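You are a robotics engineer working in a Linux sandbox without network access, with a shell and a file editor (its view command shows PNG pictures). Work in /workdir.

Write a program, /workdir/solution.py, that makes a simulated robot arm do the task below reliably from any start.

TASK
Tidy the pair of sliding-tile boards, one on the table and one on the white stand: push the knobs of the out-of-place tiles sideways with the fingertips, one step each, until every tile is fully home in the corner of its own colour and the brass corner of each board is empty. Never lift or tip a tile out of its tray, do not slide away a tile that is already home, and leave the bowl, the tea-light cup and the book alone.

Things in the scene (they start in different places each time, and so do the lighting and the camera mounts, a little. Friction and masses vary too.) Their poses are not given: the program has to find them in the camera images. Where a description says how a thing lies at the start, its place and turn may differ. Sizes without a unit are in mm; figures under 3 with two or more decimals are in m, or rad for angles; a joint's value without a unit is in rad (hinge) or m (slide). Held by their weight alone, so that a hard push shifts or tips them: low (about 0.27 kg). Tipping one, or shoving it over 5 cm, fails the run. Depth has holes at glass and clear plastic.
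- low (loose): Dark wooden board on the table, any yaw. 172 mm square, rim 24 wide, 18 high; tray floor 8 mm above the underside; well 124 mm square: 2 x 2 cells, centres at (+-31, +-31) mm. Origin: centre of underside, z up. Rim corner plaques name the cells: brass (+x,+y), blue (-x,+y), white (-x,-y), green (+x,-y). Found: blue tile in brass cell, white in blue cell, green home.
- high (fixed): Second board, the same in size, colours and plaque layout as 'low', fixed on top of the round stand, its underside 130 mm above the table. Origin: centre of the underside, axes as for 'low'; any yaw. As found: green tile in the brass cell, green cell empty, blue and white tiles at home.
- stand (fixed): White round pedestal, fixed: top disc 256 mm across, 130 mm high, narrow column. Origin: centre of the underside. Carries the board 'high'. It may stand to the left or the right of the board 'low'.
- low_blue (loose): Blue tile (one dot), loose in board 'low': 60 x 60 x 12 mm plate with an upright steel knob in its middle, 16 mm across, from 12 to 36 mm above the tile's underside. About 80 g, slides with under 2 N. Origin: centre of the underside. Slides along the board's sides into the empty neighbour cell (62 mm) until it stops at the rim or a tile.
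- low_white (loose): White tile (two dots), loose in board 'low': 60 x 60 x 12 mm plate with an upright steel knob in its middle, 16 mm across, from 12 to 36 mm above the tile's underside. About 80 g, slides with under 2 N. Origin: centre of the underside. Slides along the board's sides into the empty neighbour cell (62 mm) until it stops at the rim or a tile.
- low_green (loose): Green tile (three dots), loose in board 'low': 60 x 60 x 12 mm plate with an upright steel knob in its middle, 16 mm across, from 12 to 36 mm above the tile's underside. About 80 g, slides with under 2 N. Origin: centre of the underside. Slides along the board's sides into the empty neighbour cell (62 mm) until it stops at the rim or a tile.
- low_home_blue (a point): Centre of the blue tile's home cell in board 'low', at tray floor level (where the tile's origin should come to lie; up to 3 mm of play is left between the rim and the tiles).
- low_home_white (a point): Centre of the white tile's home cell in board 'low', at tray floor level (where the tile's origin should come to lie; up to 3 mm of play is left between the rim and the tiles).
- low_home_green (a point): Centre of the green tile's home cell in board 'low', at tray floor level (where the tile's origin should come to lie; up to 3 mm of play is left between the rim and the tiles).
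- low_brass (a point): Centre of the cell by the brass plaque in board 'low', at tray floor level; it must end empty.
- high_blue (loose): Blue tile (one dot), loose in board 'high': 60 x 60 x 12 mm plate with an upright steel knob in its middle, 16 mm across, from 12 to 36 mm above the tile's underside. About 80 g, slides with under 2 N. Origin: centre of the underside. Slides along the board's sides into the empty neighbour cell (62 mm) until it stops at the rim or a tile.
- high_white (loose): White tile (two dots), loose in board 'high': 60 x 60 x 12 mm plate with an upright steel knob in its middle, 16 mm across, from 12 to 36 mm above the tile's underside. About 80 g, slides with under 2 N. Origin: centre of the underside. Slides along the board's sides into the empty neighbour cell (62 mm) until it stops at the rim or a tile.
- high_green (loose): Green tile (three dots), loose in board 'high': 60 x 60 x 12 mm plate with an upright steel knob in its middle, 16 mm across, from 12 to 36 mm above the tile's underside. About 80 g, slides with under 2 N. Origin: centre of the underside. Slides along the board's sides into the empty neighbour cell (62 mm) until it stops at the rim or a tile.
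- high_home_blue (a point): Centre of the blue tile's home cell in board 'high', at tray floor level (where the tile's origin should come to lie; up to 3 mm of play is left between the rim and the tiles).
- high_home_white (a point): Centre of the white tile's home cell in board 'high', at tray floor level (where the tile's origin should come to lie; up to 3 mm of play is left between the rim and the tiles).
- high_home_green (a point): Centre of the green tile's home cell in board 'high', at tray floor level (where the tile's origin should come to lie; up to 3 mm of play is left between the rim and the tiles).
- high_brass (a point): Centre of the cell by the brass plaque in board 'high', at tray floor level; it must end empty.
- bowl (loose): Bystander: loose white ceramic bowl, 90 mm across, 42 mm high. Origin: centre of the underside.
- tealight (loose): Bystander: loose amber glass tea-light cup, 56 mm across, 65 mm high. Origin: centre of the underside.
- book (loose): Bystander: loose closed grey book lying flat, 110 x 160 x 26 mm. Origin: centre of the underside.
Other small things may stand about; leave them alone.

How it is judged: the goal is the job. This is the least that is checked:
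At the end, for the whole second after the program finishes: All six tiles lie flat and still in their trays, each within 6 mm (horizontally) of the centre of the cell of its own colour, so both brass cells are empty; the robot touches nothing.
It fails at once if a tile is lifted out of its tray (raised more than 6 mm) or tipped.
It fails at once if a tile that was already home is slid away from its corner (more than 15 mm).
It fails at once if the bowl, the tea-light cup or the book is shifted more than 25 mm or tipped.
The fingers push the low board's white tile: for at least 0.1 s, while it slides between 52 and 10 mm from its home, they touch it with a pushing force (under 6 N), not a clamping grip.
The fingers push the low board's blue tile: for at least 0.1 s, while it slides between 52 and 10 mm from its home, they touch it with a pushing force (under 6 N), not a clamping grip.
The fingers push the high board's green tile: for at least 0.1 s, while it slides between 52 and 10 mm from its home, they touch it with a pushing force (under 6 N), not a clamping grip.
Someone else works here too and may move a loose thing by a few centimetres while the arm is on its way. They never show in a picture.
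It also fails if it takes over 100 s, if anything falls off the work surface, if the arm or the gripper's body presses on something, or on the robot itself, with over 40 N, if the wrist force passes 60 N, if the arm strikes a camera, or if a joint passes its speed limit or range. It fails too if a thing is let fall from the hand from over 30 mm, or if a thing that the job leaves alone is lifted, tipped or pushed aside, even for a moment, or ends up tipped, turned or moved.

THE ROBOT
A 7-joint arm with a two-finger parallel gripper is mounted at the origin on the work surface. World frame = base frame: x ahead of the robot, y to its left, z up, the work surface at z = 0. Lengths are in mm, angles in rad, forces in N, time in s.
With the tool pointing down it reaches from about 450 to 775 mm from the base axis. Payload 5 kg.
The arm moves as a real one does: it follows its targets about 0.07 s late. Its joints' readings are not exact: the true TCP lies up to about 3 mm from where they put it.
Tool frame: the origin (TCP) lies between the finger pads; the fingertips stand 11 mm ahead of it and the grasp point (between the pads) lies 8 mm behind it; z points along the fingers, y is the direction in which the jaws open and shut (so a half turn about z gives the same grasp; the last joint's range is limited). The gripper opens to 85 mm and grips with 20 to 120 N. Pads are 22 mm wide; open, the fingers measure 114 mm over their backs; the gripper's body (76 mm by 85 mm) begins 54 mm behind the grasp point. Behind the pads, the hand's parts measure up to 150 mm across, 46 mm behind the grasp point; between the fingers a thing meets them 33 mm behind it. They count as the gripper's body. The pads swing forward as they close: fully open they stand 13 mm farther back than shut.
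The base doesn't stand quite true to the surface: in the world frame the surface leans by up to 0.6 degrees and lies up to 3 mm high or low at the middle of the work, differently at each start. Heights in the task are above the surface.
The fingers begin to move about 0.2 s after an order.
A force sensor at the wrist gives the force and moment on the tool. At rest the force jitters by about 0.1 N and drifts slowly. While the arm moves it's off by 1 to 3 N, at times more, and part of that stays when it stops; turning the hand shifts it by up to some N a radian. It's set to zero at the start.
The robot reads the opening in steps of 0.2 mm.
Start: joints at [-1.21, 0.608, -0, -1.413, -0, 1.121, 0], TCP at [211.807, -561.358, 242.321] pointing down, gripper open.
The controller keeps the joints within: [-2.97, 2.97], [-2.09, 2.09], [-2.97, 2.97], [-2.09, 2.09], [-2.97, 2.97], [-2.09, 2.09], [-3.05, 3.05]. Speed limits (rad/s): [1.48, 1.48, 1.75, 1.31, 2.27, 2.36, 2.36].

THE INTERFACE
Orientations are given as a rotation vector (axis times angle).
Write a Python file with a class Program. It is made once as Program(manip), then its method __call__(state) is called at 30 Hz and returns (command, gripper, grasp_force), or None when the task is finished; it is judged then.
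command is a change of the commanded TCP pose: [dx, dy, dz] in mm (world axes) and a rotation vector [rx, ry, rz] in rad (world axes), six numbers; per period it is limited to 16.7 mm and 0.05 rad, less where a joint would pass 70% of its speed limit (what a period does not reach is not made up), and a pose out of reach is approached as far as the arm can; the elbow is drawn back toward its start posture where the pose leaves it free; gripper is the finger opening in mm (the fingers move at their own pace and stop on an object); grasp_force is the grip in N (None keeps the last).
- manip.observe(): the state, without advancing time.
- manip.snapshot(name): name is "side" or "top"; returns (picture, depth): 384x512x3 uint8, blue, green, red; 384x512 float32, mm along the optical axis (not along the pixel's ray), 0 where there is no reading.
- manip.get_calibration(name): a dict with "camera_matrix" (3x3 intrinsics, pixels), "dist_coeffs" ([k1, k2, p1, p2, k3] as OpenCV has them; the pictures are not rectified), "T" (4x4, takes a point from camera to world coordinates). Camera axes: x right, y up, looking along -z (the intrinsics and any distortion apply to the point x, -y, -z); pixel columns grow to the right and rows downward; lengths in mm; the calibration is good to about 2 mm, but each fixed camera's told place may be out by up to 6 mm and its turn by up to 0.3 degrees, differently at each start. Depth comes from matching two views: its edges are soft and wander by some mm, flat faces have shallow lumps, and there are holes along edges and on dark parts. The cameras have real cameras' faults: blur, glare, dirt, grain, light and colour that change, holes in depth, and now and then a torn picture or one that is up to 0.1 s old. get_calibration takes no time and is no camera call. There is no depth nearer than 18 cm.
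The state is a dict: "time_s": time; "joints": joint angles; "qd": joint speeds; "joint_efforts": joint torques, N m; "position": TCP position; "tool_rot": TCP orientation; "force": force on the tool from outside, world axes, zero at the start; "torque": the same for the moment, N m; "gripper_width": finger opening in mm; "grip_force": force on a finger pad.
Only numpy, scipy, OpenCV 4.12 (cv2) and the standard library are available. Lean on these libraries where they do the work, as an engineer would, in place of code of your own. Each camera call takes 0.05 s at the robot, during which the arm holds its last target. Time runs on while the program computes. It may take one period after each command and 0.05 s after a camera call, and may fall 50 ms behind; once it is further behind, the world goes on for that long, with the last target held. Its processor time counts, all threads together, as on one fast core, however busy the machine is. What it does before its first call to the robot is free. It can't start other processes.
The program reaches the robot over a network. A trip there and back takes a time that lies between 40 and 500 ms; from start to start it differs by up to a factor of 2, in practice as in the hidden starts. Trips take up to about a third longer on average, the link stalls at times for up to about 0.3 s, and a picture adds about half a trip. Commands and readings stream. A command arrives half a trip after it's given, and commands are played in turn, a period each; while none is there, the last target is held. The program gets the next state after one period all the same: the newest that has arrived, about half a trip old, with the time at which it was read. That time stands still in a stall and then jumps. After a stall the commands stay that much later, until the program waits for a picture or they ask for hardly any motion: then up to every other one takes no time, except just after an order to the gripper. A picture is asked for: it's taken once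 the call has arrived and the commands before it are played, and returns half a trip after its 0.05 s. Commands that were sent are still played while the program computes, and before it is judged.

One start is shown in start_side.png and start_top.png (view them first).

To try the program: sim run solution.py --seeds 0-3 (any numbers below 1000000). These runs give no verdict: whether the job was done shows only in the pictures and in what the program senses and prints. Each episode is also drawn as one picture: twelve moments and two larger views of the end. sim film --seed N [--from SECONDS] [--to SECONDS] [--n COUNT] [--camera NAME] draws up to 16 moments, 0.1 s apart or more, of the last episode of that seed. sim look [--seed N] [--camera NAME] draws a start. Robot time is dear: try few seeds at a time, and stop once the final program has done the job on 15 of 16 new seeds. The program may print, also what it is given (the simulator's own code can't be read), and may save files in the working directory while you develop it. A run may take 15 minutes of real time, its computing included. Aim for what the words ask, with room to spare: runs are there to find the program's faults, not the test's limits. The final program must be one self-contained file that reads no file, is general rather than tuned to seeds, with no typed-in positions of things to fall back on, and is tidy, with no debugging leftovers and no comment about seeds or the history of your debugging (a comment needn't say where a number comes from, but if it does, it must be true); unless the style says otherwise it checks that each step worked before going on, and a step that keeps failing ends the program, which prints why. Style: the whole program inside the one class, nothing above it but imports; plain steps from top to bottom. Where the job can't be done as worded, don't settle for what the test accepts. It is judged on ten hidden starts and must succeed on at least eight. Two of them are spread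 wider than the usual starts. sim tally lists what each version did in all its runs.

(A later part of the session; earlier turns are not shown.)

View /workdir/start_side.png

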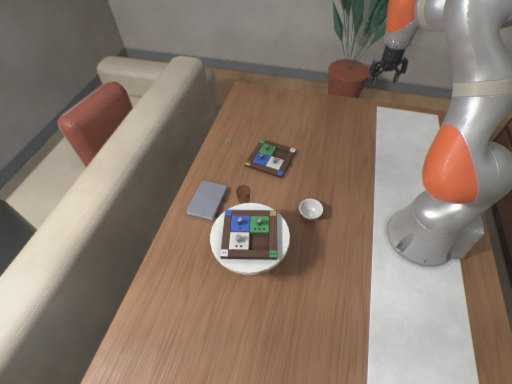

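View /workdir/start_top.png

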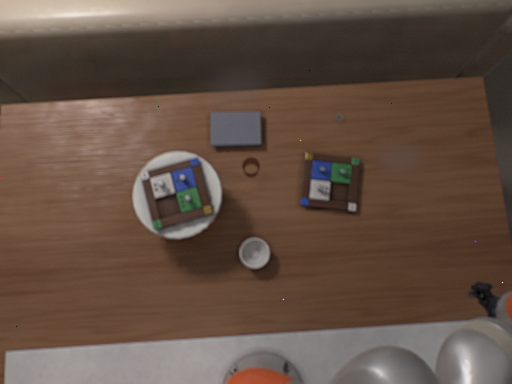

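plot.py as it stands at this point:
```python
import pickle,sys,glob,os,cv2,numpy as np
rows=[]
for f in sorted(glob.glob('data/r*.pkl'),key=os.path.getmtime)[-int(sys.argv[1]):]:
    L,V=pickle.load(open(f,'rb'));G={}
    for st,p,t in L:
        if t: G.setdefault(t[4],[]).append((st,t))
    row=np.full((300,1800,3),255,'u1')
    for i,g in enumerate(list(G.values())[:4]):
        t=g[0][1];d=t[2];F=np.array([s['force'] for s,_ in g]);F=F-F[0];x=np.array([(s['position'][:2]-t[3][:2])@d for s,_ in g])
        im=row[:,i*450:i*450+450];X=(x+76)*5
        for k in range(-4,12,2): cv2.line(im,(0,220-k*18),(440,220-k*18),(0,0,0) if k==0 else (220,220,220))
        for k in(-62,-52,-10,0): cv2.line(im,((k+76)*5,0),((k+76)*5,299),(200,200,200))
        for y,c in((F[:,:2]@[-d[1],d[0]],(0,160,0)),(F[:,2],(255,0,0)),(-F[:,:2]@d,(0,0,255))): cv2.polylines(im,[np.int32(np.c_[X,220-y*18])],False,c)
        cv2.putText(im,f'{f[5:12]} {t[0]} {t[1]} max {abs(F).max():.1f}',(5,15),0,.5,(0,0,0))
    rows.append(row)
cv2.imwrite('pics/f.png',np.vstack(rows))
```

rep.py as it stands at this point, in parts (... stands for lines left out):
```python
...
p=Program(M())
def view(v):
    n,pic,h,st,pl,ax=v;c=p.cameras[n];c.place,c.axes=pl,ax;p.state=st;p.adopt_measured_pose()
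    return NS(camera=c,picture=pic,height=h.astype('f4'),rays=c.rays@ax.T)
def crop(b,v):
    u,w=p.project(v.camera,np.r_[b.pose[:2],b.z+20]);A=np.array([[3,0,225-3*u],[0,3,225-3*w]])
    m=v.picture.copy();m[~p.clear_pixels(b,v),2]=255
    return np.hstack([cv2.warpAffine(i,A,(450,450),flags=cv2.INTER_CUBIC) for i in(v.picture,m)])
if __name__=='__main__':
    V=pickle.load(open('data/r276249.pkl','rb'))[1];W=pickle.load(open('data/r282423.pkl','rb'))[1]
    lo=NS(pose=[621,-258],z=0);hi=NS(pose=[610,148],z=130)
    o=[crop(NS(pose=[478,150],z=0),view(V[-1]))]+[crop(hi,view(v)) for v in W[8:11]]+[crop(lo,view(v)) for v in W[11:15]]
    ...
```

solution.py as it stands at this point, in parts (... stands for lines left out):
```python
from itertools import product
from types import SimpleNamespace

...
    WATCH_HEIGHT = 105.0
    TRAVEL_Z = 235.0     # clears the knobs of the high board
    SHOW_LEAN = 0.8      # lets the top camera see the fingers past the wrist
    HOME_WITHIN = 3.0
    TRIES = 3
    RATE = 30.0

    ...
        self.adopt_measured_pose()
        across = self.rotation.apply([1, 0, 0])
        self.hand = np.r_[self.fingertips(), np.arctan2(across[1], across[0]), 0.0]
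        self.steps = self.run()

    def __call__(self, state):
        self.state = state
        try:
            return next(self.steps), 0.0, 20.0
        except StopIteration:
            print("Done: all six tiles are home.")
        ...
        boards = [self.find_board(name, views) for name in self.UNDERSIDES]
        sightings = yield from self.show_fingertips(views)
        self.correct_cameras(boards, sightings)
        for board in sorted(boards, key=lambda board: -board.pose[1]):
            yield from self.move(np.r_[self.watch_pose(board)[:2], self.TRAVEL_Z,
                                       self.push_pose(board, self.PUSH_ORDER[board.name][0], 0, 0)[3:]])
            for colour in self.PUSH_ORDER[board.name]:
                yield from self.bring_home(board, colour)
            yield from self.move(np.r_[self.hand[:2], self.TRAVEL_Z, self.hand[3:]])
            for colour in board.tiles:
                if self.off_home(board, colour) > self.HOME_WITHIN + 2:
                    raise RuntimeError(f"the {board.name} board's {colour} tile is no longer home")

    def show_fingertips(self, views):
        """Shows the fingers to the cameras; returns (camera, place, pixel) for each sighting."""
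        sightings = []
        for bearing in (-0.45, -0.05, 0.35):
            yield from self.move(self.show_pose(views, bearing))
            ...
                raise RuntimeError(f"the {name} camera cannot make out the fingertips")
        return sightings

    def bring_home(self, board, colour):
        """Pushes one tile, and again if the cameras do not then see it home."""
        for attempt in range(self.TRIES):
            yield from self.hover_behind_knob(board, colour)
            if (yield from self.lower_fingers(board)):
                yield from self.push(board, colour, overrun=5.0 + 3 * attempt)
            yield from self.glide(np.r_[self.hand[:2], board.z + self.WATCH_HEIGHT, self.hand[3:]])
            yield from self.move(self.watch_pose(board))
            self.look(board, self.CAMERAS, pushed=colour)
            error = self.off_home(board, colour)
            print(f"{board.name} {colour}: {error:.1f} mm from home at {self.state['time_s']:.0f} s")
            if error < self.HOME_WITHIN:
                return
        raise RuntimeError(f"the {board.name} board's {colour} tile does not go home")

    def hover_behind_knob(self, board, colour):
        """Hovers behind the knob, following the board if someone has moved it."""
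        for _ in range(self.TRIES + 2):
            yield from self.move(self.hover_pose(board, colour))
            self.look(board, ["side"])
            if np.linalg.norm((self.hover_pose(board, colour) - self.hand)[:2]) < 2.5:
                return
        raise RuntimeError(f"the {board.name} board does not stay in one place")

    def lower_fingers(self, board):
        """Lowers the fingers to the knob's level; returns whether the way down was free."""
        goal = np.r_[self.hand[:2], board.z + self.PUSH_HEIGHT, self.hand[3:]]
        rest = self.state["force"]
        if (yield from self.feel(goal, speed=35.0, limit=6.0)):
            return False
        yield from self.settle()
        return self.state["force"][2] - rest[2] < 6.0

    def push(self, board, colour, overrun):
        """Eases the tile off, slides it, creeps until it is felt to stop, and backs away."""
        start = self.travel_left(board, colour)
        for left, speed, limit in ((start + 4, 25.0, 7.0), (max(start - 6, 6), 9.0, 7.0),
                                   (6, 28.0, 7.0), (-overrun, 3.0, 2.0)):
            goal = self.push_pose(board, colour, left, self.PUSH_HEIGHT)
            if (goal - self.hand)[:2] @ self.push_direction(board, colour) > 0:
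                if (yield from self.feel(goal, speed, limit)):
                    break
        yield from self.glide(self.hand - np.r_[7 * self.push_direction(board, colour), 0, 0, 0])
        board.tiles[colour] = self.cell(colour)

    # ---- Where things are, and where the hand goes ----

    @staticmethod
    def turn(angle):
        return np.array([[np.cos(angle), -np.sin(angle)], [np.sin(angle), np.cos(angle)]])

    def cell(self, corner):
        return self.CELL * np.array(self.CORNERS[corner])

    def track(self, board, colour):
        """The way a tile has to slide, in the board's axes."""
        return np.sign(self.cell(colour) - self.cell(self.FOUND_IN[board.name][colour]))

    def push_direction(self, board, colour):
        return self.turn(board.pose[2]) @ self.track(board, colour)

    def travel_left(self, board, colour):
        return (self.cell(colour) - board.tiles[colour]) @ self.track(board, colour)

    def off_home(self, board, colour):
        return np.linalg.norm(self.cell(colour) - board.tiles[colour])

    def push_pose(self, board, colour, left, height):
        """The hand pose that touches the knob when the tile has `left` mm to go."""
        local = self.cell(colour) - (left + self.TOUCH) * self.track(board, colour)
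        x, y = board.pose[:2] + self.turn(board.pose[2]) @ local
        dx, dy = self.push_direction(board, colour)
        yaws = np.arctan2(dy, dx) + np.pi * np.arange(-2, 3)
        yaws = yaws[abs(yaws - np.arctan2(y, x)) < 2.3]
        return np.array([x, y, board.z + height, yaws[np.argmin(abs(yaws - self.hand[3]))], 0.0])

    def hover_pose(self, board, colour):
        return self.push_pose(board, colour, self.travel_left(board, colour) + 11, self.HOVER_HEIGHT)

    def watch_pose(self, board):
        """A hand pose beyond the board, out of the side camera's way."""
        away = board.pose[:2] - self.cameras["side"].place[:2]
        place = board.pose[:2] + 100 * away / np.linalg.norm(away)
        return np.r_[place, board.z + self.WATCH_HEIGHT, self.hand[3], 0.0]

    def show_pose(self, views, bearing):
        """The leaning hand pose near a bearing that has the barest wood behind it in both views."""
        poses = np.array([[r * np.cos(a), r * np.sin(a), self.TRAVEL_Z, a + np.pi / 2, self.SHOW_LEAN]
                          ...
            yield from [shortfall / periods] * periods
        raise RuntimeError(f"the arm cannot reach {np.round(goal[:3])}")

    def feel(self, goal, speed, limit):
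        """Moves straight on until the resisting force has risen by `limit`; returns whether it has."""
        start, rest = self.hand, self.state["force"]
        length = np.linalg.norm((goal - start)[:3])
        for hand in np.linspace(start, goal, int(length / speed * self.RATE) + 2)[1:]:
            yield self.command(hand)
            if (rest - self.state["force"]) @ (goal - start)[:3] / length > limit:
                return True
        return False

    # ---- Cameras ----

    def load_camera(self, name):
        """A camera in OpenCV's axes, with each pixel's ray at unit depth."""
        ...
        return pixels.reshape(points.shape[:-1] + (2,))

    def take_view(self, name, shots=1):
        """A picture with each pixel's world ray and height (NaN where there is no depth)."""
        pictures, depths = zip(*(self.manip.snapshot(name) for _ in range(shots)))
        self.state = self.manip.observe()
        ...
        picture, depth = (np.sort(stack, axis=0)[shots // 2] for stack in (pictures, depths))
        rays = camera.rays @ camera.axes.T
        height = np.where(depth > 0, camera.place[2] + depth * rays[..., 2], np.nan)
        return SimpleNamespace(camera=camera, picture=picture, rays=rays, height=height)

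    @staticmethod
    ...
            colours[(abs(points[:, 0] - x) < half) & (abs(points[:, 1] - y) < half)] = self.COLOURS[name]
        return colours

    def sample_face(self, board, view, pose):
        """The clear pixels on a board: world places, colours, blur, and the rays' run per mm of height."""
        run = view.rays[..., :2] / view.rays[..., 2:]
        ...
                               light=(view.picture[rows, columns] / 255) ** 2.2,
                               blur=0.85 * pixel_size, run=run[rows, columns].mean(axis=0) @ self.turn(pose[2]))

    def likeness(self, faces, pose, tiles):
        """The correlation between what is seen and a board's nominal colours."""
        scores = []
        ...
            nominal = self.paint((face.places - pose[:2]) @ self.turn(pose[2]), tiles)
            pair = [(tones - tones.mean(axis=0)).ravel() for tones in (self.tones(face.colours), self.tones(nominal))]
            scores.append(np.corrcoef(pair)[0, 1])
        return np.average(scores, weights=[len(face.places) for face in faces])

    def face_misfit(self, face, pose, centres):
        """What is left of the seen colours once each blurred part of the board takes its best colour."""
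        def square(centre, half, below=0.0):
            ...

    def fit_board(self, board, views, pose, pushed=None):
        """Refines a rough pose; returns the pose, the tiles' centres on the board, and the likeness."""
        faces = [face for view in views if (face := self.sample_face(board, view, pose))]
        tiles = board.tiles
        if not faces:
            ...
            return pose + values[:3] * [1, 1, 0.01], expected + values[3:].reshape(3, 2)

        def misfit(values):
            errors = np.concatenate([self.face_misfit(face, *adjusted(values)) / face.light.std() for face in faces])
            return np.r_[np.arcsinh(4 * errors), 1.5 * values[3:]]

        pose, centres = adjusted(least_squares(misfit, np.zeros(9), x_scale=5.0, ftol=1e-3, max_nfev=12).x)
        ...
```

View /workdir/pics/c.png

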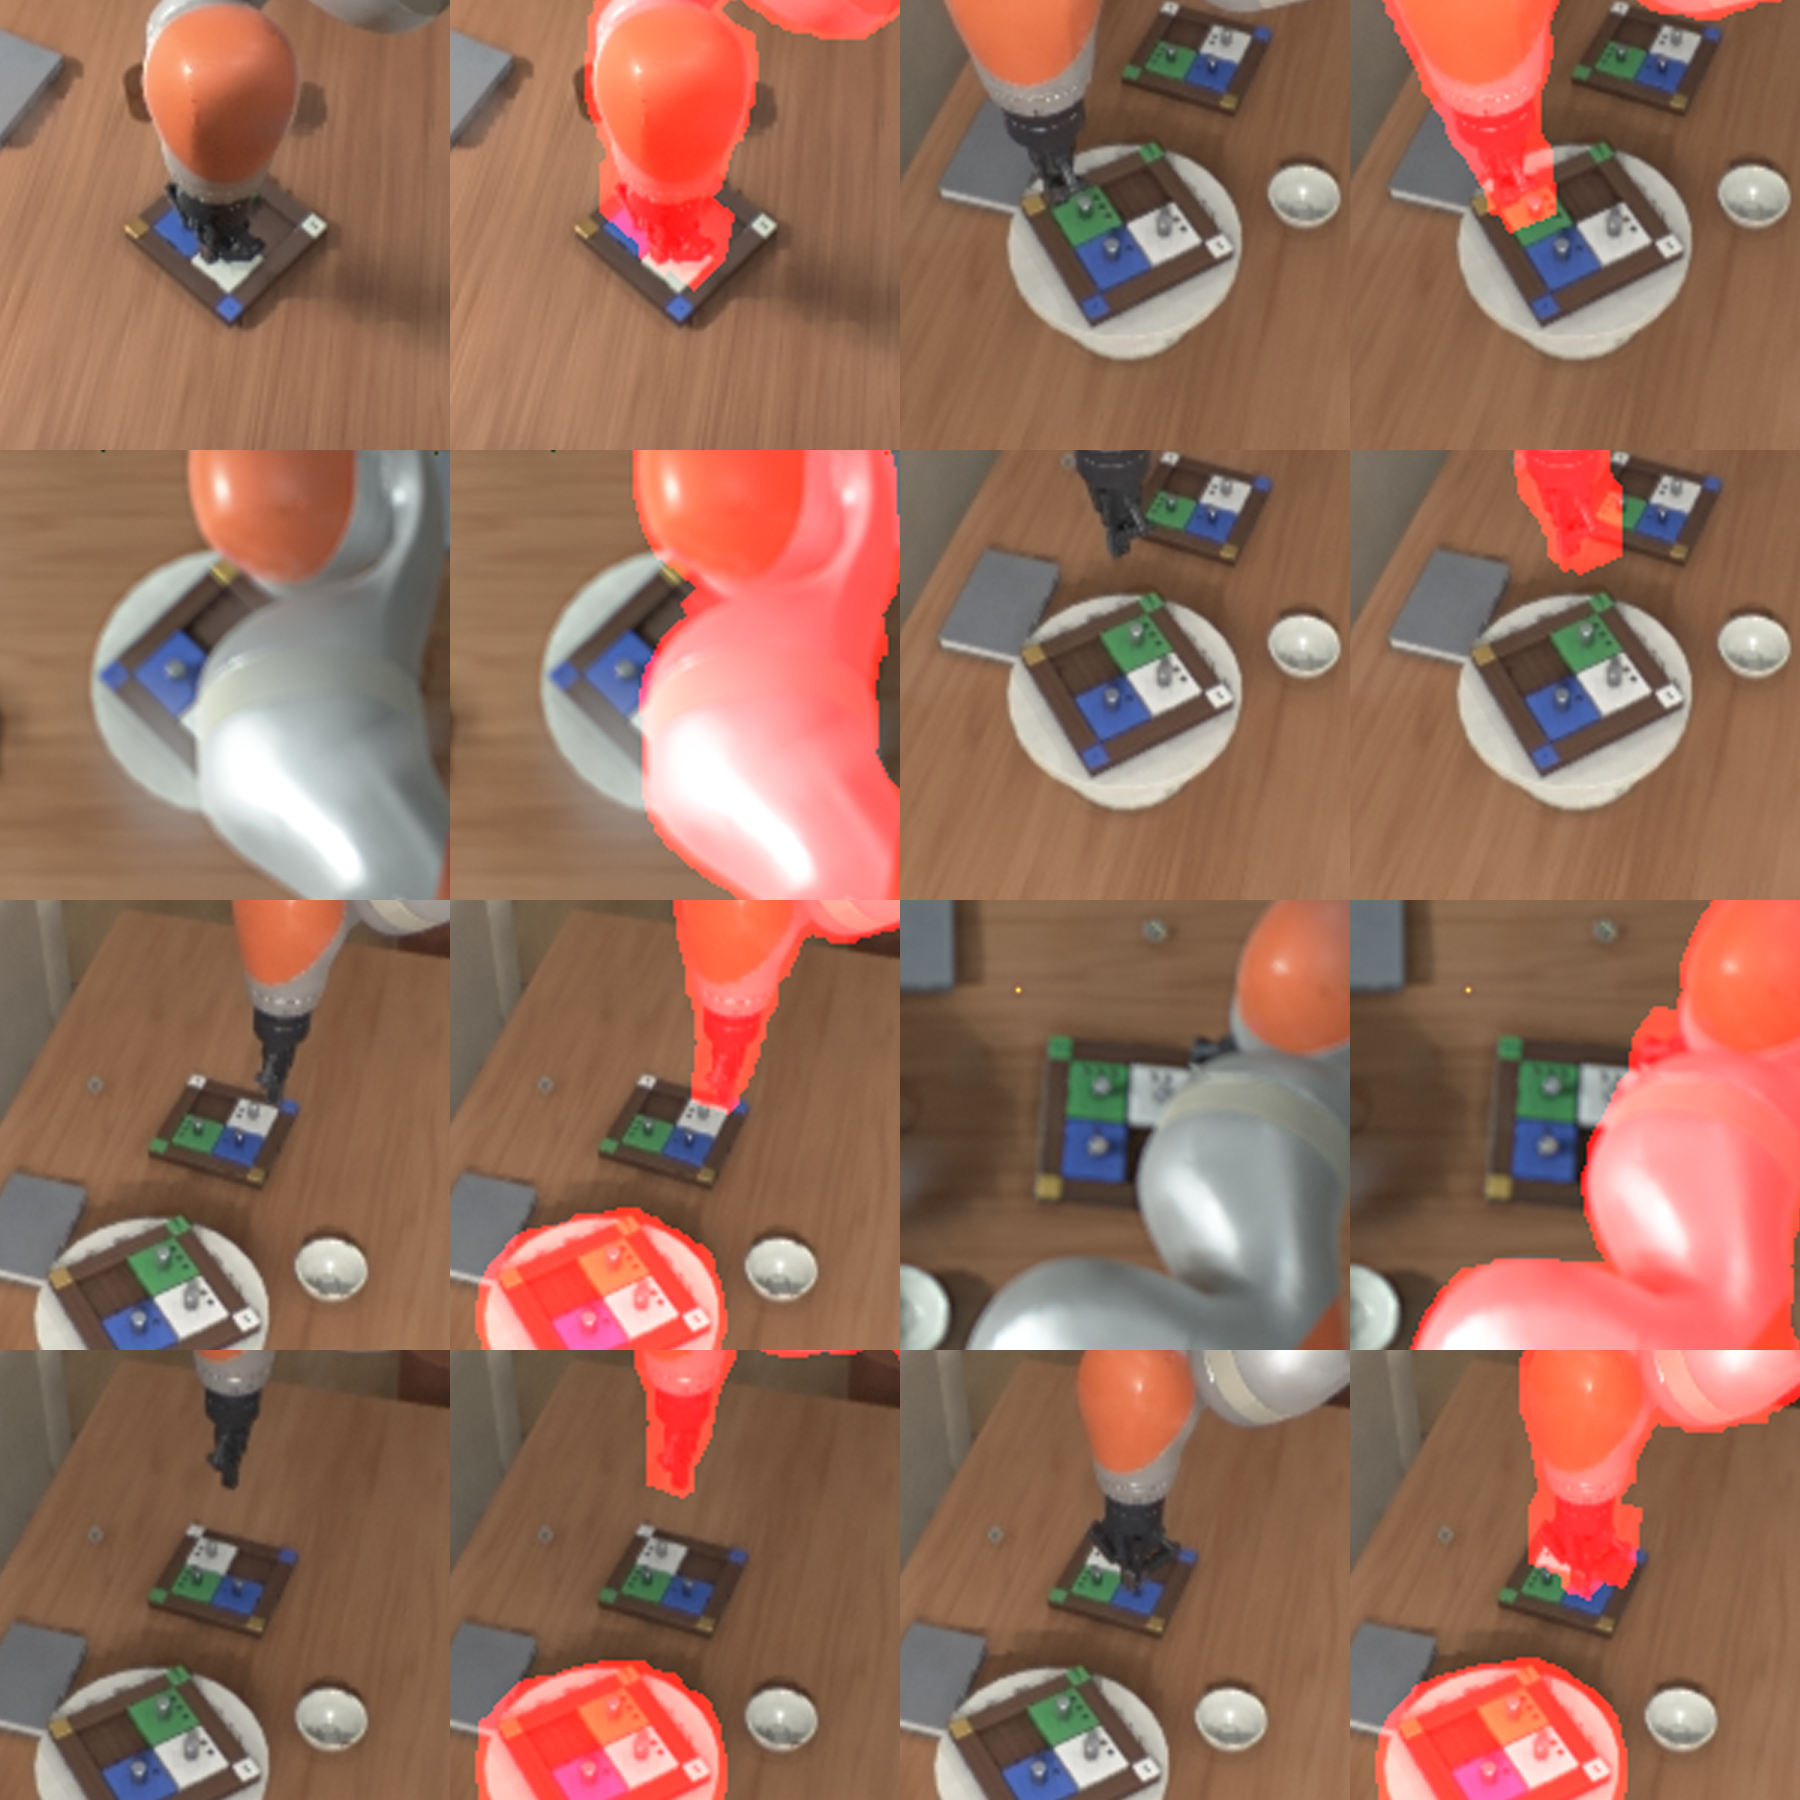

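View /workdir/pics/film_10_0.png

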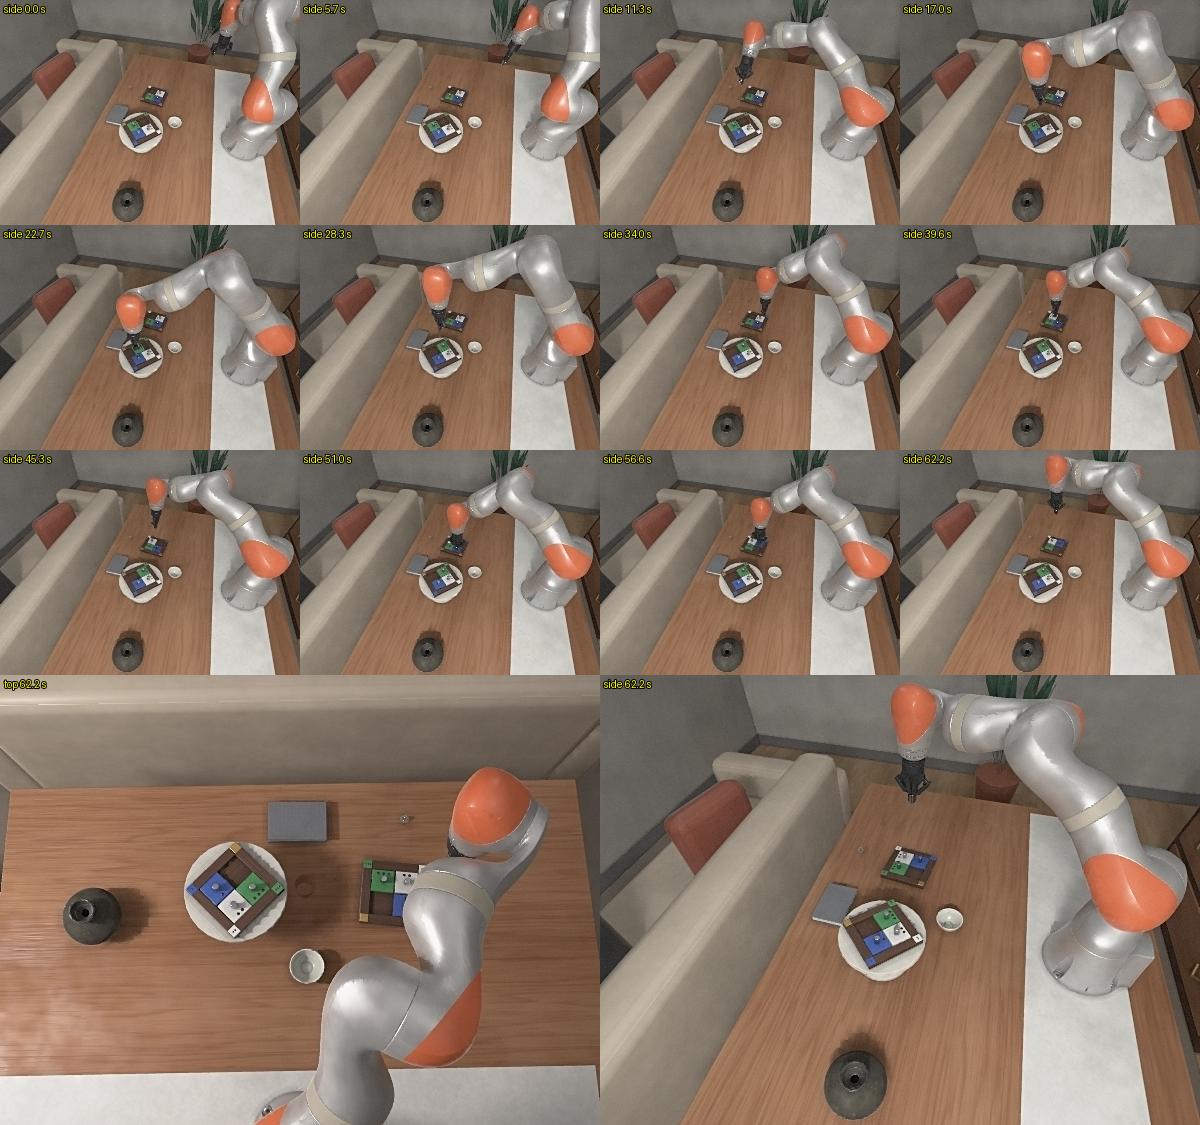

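```bash
cd /workdir; python3 - <<'E'
s=open('solution.py').read()
def sub(a,b,new):
    global s
    i=s.index(a);j=s.index(b,i);s=s[:i]+new+s[j:]
sub("        for board in sorted(boards","    def show_fingertips",'''        for board in sorted(boards, key=lambda board: -board.pose[1]):
            board.watch_z = self.clear_height(board, views[0])
            yaw = self.hover_pose(board, self.PUSH_ORDER[board.name][0])[3]
            yield from self.glide(np.r_[self.watch_place(board), self.TRAVEL_Z, yaw, 0.0])
            yield from self.inspect(board)
            for colour in self.PUSH_ORDER[board.name]:
                yield from self.bring_home(board, colour)
            yield from self.glide(self.at_height(self.TRAVEL_Z))
            for colour in board.tiles:
                if np.linalg.norm(board.tiles[colour] - self.cell(colour)) > 5.0:
                    raise RuntimeError(f"the {board.name} board's {colour} tile is not home")

''')
sub("    def bring_home","    # ---- Where things",'''    def bring_home(self, board, colour):
        """Pushes one tile, and again if the cameras do not then see it home."""
        for attempt in range(self.TRIES):
            yield from self.hover_behind_knob(board, colour)
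            if (yield from self.lower_fingers(board)):
                yield from self.push(board, colour, overrun=5.0 + 2 * attempt, drift=1.0 + 1.5 * attempt)
                yield from self.glide(self.hand - np.r_[7 * self.push_direction(board, colour), 0, 0, 0])
                board.tiles[colour] = self.cell(colour)
            yield from self.glide(self.at_height(board.watch_z))
            yield from self.inspect(board, pushed=colour)
            left = self.travel_left(board, colour)
            print(f"The {board.name} board's {colour} tile has {left:.1f} mm left to go.")
            if left < self.HOME_WITHIN:
                return
        raise RuntimeError(f"the {board.name} board's {colour} tile does not go home")

    def inspect(self, board, pushed=None):
        """Takes the hand out of the way and measures a board and its tiles anew."""
        for _ in range(self.TRIES):
            yield from self.move(np.r_[self.watch_place(board), board.watch_z, self.hand[3:]])
            views = [self.take_view(name) for name in self.CAMERAS]
            guesses = [board.pose] + [self.search(board, view, board.pose, (200, 200, 0.6)) for view in views]
            rough = max(guesses, key=lambda pose: self.likeness(self.faces(board, views, pose), pose, board.tiles))
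            pose, tiles, likeness = self.fit_board(board, views, rough, pushed)
            if likeness > self.LIKE_ENOUGH:
                board.pose, board.tiles = pose, tiles
                return
        raise RuntimeError(f"the {board.name} board is lost from view")

    def hover_behind_knob(self, board, colour):
        """Hovers behind the knob, following the board if someone has moved it."""
        for _ in range(self.TRIES):
            hover = self.hover_pose(board, colour)
            yield from self.move(hover)
            if self.seen_in_place(board, within=2.5):
                return
            yield from self.glide(self.at_height(board.watch_z))
            yield from self.inspect(board)
            if np.linalg.norm((self.hover_pose(board, colour) - hover)[:2]) < 2.5:
                # The board had not moved: the hand was only hiding it.
                yield from self.move(self.hover_pose(board, colour))
                return
        raise RuntimeError(f"the {board.name} board does not stay in one place")

    def lower_fingers(self, board):
        """Lowers the fingers to the knob's level; returns whether the way down was free."""
        rest = self.state["force"][2]
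        if (yield from self.feel(self.at_height(board.z + self.PUSH_HEIGHT), speed=30.0, limit=5.0)):
            return False
        yield from self.settle()
        return self.state["force"][2] - rest < 5.0

    def push(self, board, colour, overrun, drift):
        """Slides a tile until it is felt to stop, at most `overrun` mm past where it should.

        The fingers drift toward the rim as they start, so that the tile clears its neighbour's corner.
        """
        def advance(left, speed, limit, outward=drift):
            goal = self.push_pose(board, colour, left, self.PUSH_HEIGHT, outward)
            ahead = (goal - self.hand)[:2] @ self.push_direction(board, colour) > 0.1
            return ahead and (yield from self.feel(goal, speed, limit))

        start = self.travel_left(board, colour)
        if (yield from advance(start + 4, speed=25.0, limit=5.0, outward=-drift)):
            return
        if start > 50:
            if (yield from advance(start - 14, speed=12.0, limit=4.0)):
                return
            # A jammed tile drags the loose board along with too little force to be felt.
            if board.name == "low" and not self.seen_in_place(board, within=6.0):
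                return
        if (yield from advance(5, speed=28.0, limit=5.0)):
            return
        if (yield from advance(-1, speed=3.0, limit=1.5)):
            return
        yield from advance(-overrun, speed=3.0, limit=0.55)

    def seen_in_place(self, board, within):
        """Whether what shows of a board beside the hand is still where it was last measured."""
        pose, _, likeness = self.fit_board(board, [self.take_view("side")], board.pose)
        return likeness > self.LIKE_ENOUGH and np.linalg.norm((pose - board.pose) * [1, 1, 70]) < within

''')
sub("    def off_home","        x, y = board.pose[:2]",'''    def at_height(self, z):
        return np.r_[self.hand[:2], z, self.hand[3:]]

    def push_pose(self, board, colour, left, height, outward=0.0):
        """The hand pose that touches the knob when the tile has `left` mm to go."""
        track = self.track(board, colour)
        local = self.cell(colour) - (left + self.TOUCH) * track + outward * (self.CORNERS[colour] - track)
''')
sub("    def watch_pose","    def show_pose",'''    def watch_place(self, board):
        """A place for the hand beyond the board, out of the side camera's way."""
        away = board.pose[:2] - self.cameras["side"].place[:2]
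        return board.pose[:2] + 110 * away / np.linalg.norm(away)

    def clear_height(self, board, view):
        """A fingertip height that clears whatever stands around the watching place."""
        places = view.camera.place[:2] + view.run * (view.height[..., None] - view.camera.place[2])
        near = np.linalg.norm(places - self.watch_place(board), axis=-1) < 120
        tallest = np.percentile(np.r_[view.height[near], board.z], 99.5)
        return np.clip(tallest + 40, board.z + self.WATCH_HEIGHT, self.TRAVEL_Z)

''')
sub("    def feel","    # ---- Cameras",'''    def feel(self, goal, speed, limit):
        """Moves straight on until the resisting force rises `limit` above its recent level; returns whether it did."""
        way = (goal - self.hand)[:3]
        length = np.linalg.norm(way)
        for hand in np.linspace(self.hand, goal, int(length / speed * self.RATE) + 2)[1:]:
            yield self.command(hand)
            forces = np.array(self.forces)
            if (np.median(forces, axis=0) - forces[-3:].mean(axis=0)) @ way / length > limit:
                return True
        return False

''')
s=s.replace("from itertools","from collections import deque\nfrom itertools")
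s=s.replace("        self.steps = self.run()","        self.forces = deque(maxlen=60)\n        self.steps = self.run()").replace("        self.state = state\n",'        self.state = state\n        self.forces.append(state["force"])\n')
s=s.replace("    HOME_WITHIN = 3.0\n","    HOME_WITHIN = 2.5\n    LIKE_ENOUGH = 0.65   # least likeness of a board that counts as seen\n")
s=s.replace("picture=picture, rays=rays,","picture=picture, run=rays[..., :2] / rays[..., 2:],").replace("A picture with each pixel's world ray and height (NaN where there is no depth).","A picture with each pixel's height (NaN without depth) and its ray's run per mm of height.")
sub("    def sample_face","    def likeness",'''    def faces(self, board, views, pose):
        """The clear pixels on a board, with their world places, for each view that shows enough of it."""
        faces = []
        for view in views:
            places = view.camera.place[:2] + view.run * (board.z + self.FACE - view.camera.place[2])
            local = (places - pose[:2]) @ self.turn(pose[2])
            on_board = (abs(local[..., 0]) < 88) & (abs(local[..., 1]) < 88)
            rows, columns = np.nonzero(on_board & self.clear_pixels(board, view))
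            if len(rows) > 0.2 * on_board.sum():
                here, colours = local[rows, columns], view.picture[rows, columns]
                pixel_sizes = np.hypot(here - local[rows - 1, columns], here - local[rows, columns - 1])
                faces.append(SimpleNamespace(places=places[rows, columns], colours=colours,
                                             light=(colours / 255) ** 2.2,
                                             blur=0.85 * np.median(pixel_sizes, axis=0),
                                             run=view.run[rows, columns].mean(axis=0) @ self.turn(pose[2])))
        return faces

''')
s=s.replace("[face for view in views if (face := self.sample_face(board, view, pose))]","self.faces(board, views, pose)")
s=s.replace("for face in faces])\n\n    def face_misfit","for face in faces]) if faces else 0.0\n\n    def face_misfit")
open('solution.py','w').write(s)
E
sed -i 's/rays=c.rays@ax.T)/run=(c.rays@ax.T)[...,:2]\/(c.rays@ax.T)[...,2:])/' rep.py
cat > t.py <<'E'
from rep import *
V=pickle.load(open('data/r276249.pkl','rb'))[1]
v=view(V[0]);pl=v.camera.place[:2]+v.run*(v.height[...,None]-v.camera.place[2]);m=(pl[...,1]>400)&(pl[...,0]<800)&(v.height>100);print('vase',np.percentile(v.height[m],99),pl[m].mean(0))
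v=view(V[-1]);b=NS(name='low',z=.2,tiles={c:p.cell(k) for c,k in p.FOUND_IN['low'].items()})
for d in[(0,0),(5,0),(12,0),(0,12),(-12,0),(0,-12),(20,20),(-30,0),(0,-30),(0,40)]:
    b.pose=np.array([478.4+d[0],150.5+d[1],-.571]);r=p.fit_board(b,[v],b.pose);print(d,(r[0]-b.pose)*[1,1,70],r[2])
E
python3 t.py; cat solution.py logtail.py > dbg.py; sim run dbg.py --seeds 1-4; python3 plot.py 4
```

View /workdir/pics/f.png

```text
vase 120.54999 [563.01 539.76]
(0, 0) [-0.07  0.11  0.4 ] 0.8667260608910131
(5, 0) [-5.76  0.24  0.34] 0.8657914810847436
(12, 0) [-12.48   0.56   0.6 ] 0.8452138058487391
(0, 12) [  0.26 -11.93   0.4 ] 0.8414831839522807
(-12, 0) [12.26 -0.27  0.11] 0.8461935695734167
(0, -12) [-0.79 12.19  0.03] 0.858804695474595
(20, 20) [-2.82  3.14  2.82] 0.3348219109801681
(-30, 0) [-8.06  6.06 -8.56] -0.1781552249794246
(0, -30) [ 3.97 -4.46 -3.03] 0.08512471347660115
(0, 40) [ -3.78 -12.62   5.31] 0.3553093485948345
seed 1: ran (63.65 s, 3.83 s of it while the program computed)
  peaks (forces smoothed over 0.04 s; joint_speed as a share of its limit): {'wrist_N': 10.29, 'joint_speed': 0.56}
  printed:
    key 276249
     2.3 low ['top'] [470.6 156.3 -32.8] [62.8  0.5 -0.9 62.2  1.3  1.5] 0.90
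     2.3 low ['side'] [476.2 146.5 -32.6] [62.5  0.5 -0.8 63.   1.2  1. ] 0.89
     2.3 high ['top'] [ 458.4 -344.2  100.4] [-0.8 -0.5 -0.2 -1.  -1.  59.6] 0.88
     2.3 high ['side'] [ 465.8 -354.1  100.4] [-0.7  1.2 -1.7  0.7 -0.2 61.9] 0.84
     tip top [ 421.6 -125.8  235. ] [-1.6  3.4]
     tip side [ 421.6 -125.8  235. ] [ 1.1 -0.1]
     tip top [ 611.1 -104.9  235. ] [-1.8  3. ]
     tip side [ 611.1 -104.9  235. ] [ 0.9 -1. ]
     tip top [593.5 331.9 235. ] [-2.2  2.6]
     tip side [593.5 331.9 235. ] [ 0.5 -1.4]
     cal 12.8 [(array([478.4, 150.5]), 0.4), (array([ 467.7, -349.9]), 129.5)]
     16.9 low ['top', 'side'] [478.6 150.3 -32.6] [63.2  0.4 -0.8 62.3  0.8  1.2] 0.89
     18.8 low ['side'] [478.3 150.6 -32.4] [61.3 -0.9  0.8 61.5  0.   1.2] 0.87
     22.7 low ['side'] [478.  150.2 -32.5] [61.8  0.8 -1.1 59.   0.   1.2] 0.88
      feel 3.0 False left -1.0
      feel 3.0 True left -3.0
     29.8 low ['top', 'side'] [478.2 149.6 -32.3] [63.   0.2 -1.4 -0.8  0.   1.4] 0.89
    The low board's white tile has -0.8 mm left to go.
     33.0 low ['side'] [478.2 149.9 -32.2] [62.5 -0.1 -1.9  0.7  2.5  0.6] 0.88
     37.0 low ['side'] [477.9 149.9 -32.2] [53.5  1.8 -1.4 -1.4  2.1 -0.1] 0.85
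      feel 3.0 False left -1.0
      feel 3.0 True left -2.4
     44.1 low ['top', 'side'] [477.3 150.3 -32.1] [-0.9  1.6 -1.  -1.6  0.2  1.4] 0.90
    The low board's blue tile has -0.9 mm left to go.
     49.1 high ['top', 'side'] [ 467.8 -350.2  100.4] [-0.8  0.4  0.  -0.7 -0.6 60.1] 0.88
     51.3 high ['side'] [ 468.6 -349.   100.1] [-1.1  1.9 -2.   1.1 -1.  61.6] 0.85
      feel 3.0 False left -1.0
      feel 3.0 True left -2.2
     61.6 high ['top', 'side'] [ 467.8 -350.1  100.4] [-0.8  0.5 -0.1 -0.8  0.4 -2.3] 0.85
    The high board's green tile has -2.3 mm left to go.
    Done: all six tiles are home.
    qmax*10 [13.3 10.3  7.4 19.2  4.1 13.8 21.2]
seed 2: ran (60.72 s, 3.81 s of it while the program computed)
  peaks (forces smoothed over 0.04 s; joint_speed as a share of its limit): {'wrist_N': 11.82, 'joint_speed': 0.56}
  printed:
    key 272379
     2.2 low ['top'] [ 604.9 -233.9 -160.7] [61.9  0.6 -0.8 61.4  0.1  0.5] 0.88
     2.2 low ['side'] [ 604.9 -224.9 -160.7] [61.3 -0.7 -0.9 59.8 -0.4  0. ] 0.88
     2.2 high ['top'] [ 585.9  191.9 -171.5] [-1.6 -0.3 -0.5 -0.1  0.1 61.8] 0.86
     2.2 high ['side'] [ 585.6  195.7 -171.2] [-0.6 -0.3  0.4  0.5  0.5 60.8] 0.88
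     tip top [ 377.1 -263.5  235. ] [ 0.9 -0.8]
     tip side [ 377.  -263.5  235. ] [-1.3  0.7]
     tip top [449.9 -95.9 235. ] [ 0.6 -1.4]
     tip side [449.9 -95.9 235. ] [-1.3  0.3]
     tip top [480.9 197.7 235. ] [ 0.9 -1.2]
     tip side [480.9 197.7 235. ] None
     cal 11.6 [(array([ 601.9, -231.3]), -1.6), (array([582.3, 193.9]), 131.1)]
     14.3 high ['top', 'side'] [ 582.5  193.7 -171.3] [-0.3 -0.5  0.  -0.1  0.6 61. ] 0.84
     15.9 high ['side'] [ 582.4  193.7 -171.2] [-0.7 -0.3  0.3  0.2  0.7 60.4] 0.88
      feel 3.0 False left -1.0
      feel 3.0 True left -1.3
     25.8 high ['top', 'side'] [ 582.6  193.7 -171.2] [-0.4 -0.4  0.1  0.1  1.  -1.7] 0.87
    The high board's green tile has -1.7 mm left to go.
     33.1 low ['top', 'side'] [ 602.2 -231.3 -160.5] [62.6 -0.1 -0.4 60.9  0.3  0.3] 0.84
     34.7 low ['side'] [ 601.9 -230.4 -160.8] [61.6 -0.3 -0.8 59.9  0.1 -0. ] 0.88
     38.7 low ['side'] [ 601.2 -229.  -160.9] [61.6  0.6 -1.8 46.4  0.1  1. ] 0.88
      feel 3.0 False left -1.0
      feel 3.0 True left -1.1
     45.1 low ['top', 'side'] [ 602.  -229.7 -160. ] [61.8  0.5 -1.  -1.   0.8 -0.1] 0.84
    The low board's white tile has -1.0 mm left to go.
     48.1 low ['side'] [ 601.8 -229.  -160.2] [61.3 -0.1 -0.8 -1.2  0.5 -0.5] 0.88
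     51.9 low ['side'] [ 602.8 -229.  -159.7] [56.4  0.5 -0.1 -1.2  1.  -1. ] 0.82
      feel 3.0 False left -1.0
      feel 3.0 True left -1.4
     58.1 low ['top', 'side'] [ 602.8 -229.6 -159.8] [-1.3  1.7 -0.9 -1.1  0.9 -0.2] 0.85
    The low board's blue tile has -1.3 mm left to go.
    Done: all six tiles are home.
    qmax*10 [15.5 11.1  6.9 17.9  4.3 13.5 21.3]
seed 3: ran (48.41 s, 4.69 s of it while the program computed)
  peaks (forces smoothed over 0.04 s; joint_speed as a share of its limit): {'wrist_N': 9.49, 'joint_speed': 0.54}
  printed:
    key 274150
     2.1 low ['top'] [ 533.   132.2 -122.4] [61.7  0.6  0.3 61.7 -0.8  0.1] 0.92
     2.1 low ['side'] [ 532.4  137.7 -122.7] [62.4  0.9  0.3 62.  -1.   0.4] 0.91
     2.1 high ['top'] [ 531.4 -311.     4.8] [ 0.2  1.2  1.  -1.1  1.2 61.8] 0.88
     2.1 high ['side'] [ 531.8 -305.9    4.8] [-0.7  0.5 -0.5 -1.3 -0.2 62.4] 0.88
     tip top [ 541.  -378.1  235. ] None
     tip side [ 541.  -378.1  235. ] [ 0.5 -0.9]
     tip top [ 684.6 -145.9  235. ] [2.1 0. ]
     tip side [ 684.6 -145.9  235. ] [ 0.3 -0.4]
     tip top [624.1 317.  235. ] [ 1.9 -0.2]
     tip side [624.1 317.  235. ] [ 0.4 -1.4]
     cal 13.5 [(array([533. , 138.6]), -2.5), (array([ 532.1, -305.2]), 128.0)]
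     18.3 low ['top', 'side'] [ 532.8  138.6 -122.5] [62.3  0.7  0.4 61.9 -1.5 -0. ] 0.88
     19.9 low ['side'] [ 532.8  139.  -122.7] [62.4  1.   0.1 62.  -1.3  0.3] 0.90
     23.8 low ['side'] [ 531.9  139.4 -123. ] [62.3  1.4 -1.3 49.2 -1.2  1.4] 0.90
      feel 3.0 False left -1.0
      feel 3.0 True left -1.4
     30.2 low ['top', 'side'] [ 532.3  139.2 -122.2] [61.5  0.6 -0.8 -1.2 -0.7  0. ] 0.87
    The low board's white tile has -1.2 mm left to go.
     33.0 low ['side'] [ 532.2  139.6 -122.5] [61.6  0.9 -1.  -1.1 -0.2  0.4] 0.90
     36.9 low ['side'] [ 524.1  150.1 -125.1] [57.9 -0.8 -0.7 -1.3  0.1 -1.1] 0.89
     43.1 low ['top', 'side'] [ 491.1  118.  -147.6] [ -0.5  -2.8 -17.3  -9.4  -3.2  -3.5] 0.53
     44.7 low ['top', 'side'] [ 490.9  118.  -147.7] [ -0.3  -3.  -17.3  -9.3  -3.3  -3.1] 0.53
     46.4 low ['top', 'side'] [ 490.7  118.  -147.8] [ -0.1  -2.9 -17.3  -9.4  -3.2  -2.8] 0.53
    Stopped: the low board is lost from view.
    qmax*10 [13.2 10.8  6.5 17.3  4.3 14.4 21.6]
seed 4: ran (62.99 s, 3.94 s of it while the program computed)
  peaks (forces smoothed over 0.04 s; joint_speed as a share of its limit): {'wrist_N': 10.86, 'joint_speed': 0.52}
  printed:
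    key 275184
     2.6 low ['top'] [ 497.8 -122.1 -117.4] [62.1  0.9 -0.8 61.7 -0.9 -0. ] 0.91
     2.6 low ['side'] [ 498.  -126.6 -116.9] [62.3  0.4 -0.4 62.3 -1.  -0.2] 0.89
     2.6 high ['top'] [519.2 347.  183.9] [-1.9 -2.  -1.5 -1.5 -1.3 59.8] 0.87
     2.6 high ['side'] [518.4 343.8 184.2] [-0.4 -0.3 -0.1  0.3  0.  61. ] 0.89
     tip top [ 634.  -245.9  235. ] [-0.6  2.4]
     tip side [ 634.  -245.9  235. ] [ 1.3 -0.1]
     tip top [ 606.4 -129.2  235. ] [-0.5  2. ]
     tip side [ 606.4 -129.2  235. ] [0.9 0.5]
     tip top [609.5 195.3 235. ] [-0.1  1.2]
     tip side [609.5 195.2 235. ] [ 1.5 -1.2]
     cal 12.4 [(array([ 502.7, -123.5]), 0.9), (array([522.5, 346.4]), 130.2)]
     15.1 high ['top', 'side'] [522.8 346.5 184. ] [-0.3 -0.3 -0.2 -0.4  0.1 61.1] 0.85
     16.8 high ['side'] [522.4 346.3 184.1] [-0.6 -0.2 -0.1  0.  -0.2 60.7] 0.89
      feel 3.0 False left -1.0
      feel 3.0 True left -2.6
     27.2 high ['top', 'side'] [522.7 346.5 183.9] [-0.4 -0.2  0.1 -0.6  0.4 -1.6] 0.86
    The high board's green tile has -1.6 mm left to go.
     33.9 low ['top', 'side'] [ 502.8 -123.4 -117.1] [63.4  0.5 -1.  62.  -0.7 -0.5] 0.89
     35.7 low ['side'] [ 502.6 -123.5 -116.7] [62.4  0.2 -0.4 62.3 -1.5 -0.6] 0.88
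     39.9 low ['side'] [ 501.3 -123.3 -117.1] [62.4  1.2 -1.1 50.3 -1.2  0.6] 0.87
      feel 3.0 False left -1.0
      feel 3.0 True left -1.9
     46.9 low ['top', 'side'] [ 501.9 -122.7 -116.8] [62.   0.7 -1.5 -1.2  0.7 -0.2] 0.88
    The low board's white tile has -1.2 mm left to go.
     49.9 low ['side'] [ 501.8 -123.2 -116.5] [60.8  0.  -0.9 -1.2  0.5 -0.5] 0.86
     54.0 low ['side'] [ 502.1 -122.9 -116.3] [58.1  0.4 -0.7 -1.2  0.9 -0.9] 0.79
      feel 3.0 False left -1.0
      feel 3.0 True left -1.1
     60.3 low ['top', 'side'] [ 503.  -121.2 -116.2] [-1.7  1.6 -1.3 -1.2  0.9 -0.1] 0.88
    The low board's blue tile has -1.7 mm left to go.
    Done: all six tiles are home.
    qmax*10 [12.3 10.5  6.7 17.9  3.4 13.7 19.3]
seed 1 drawn, picture: /workdir/pics/film_14_1.png
seed 2 drawn, picture: /workdir/pics/film_14_2.png
seed 3 drawn, picture: /workdir/pics/film_14_3.png
seed 4 drawn, picture: /workdir/pics/film_14_4.png
4 run
```

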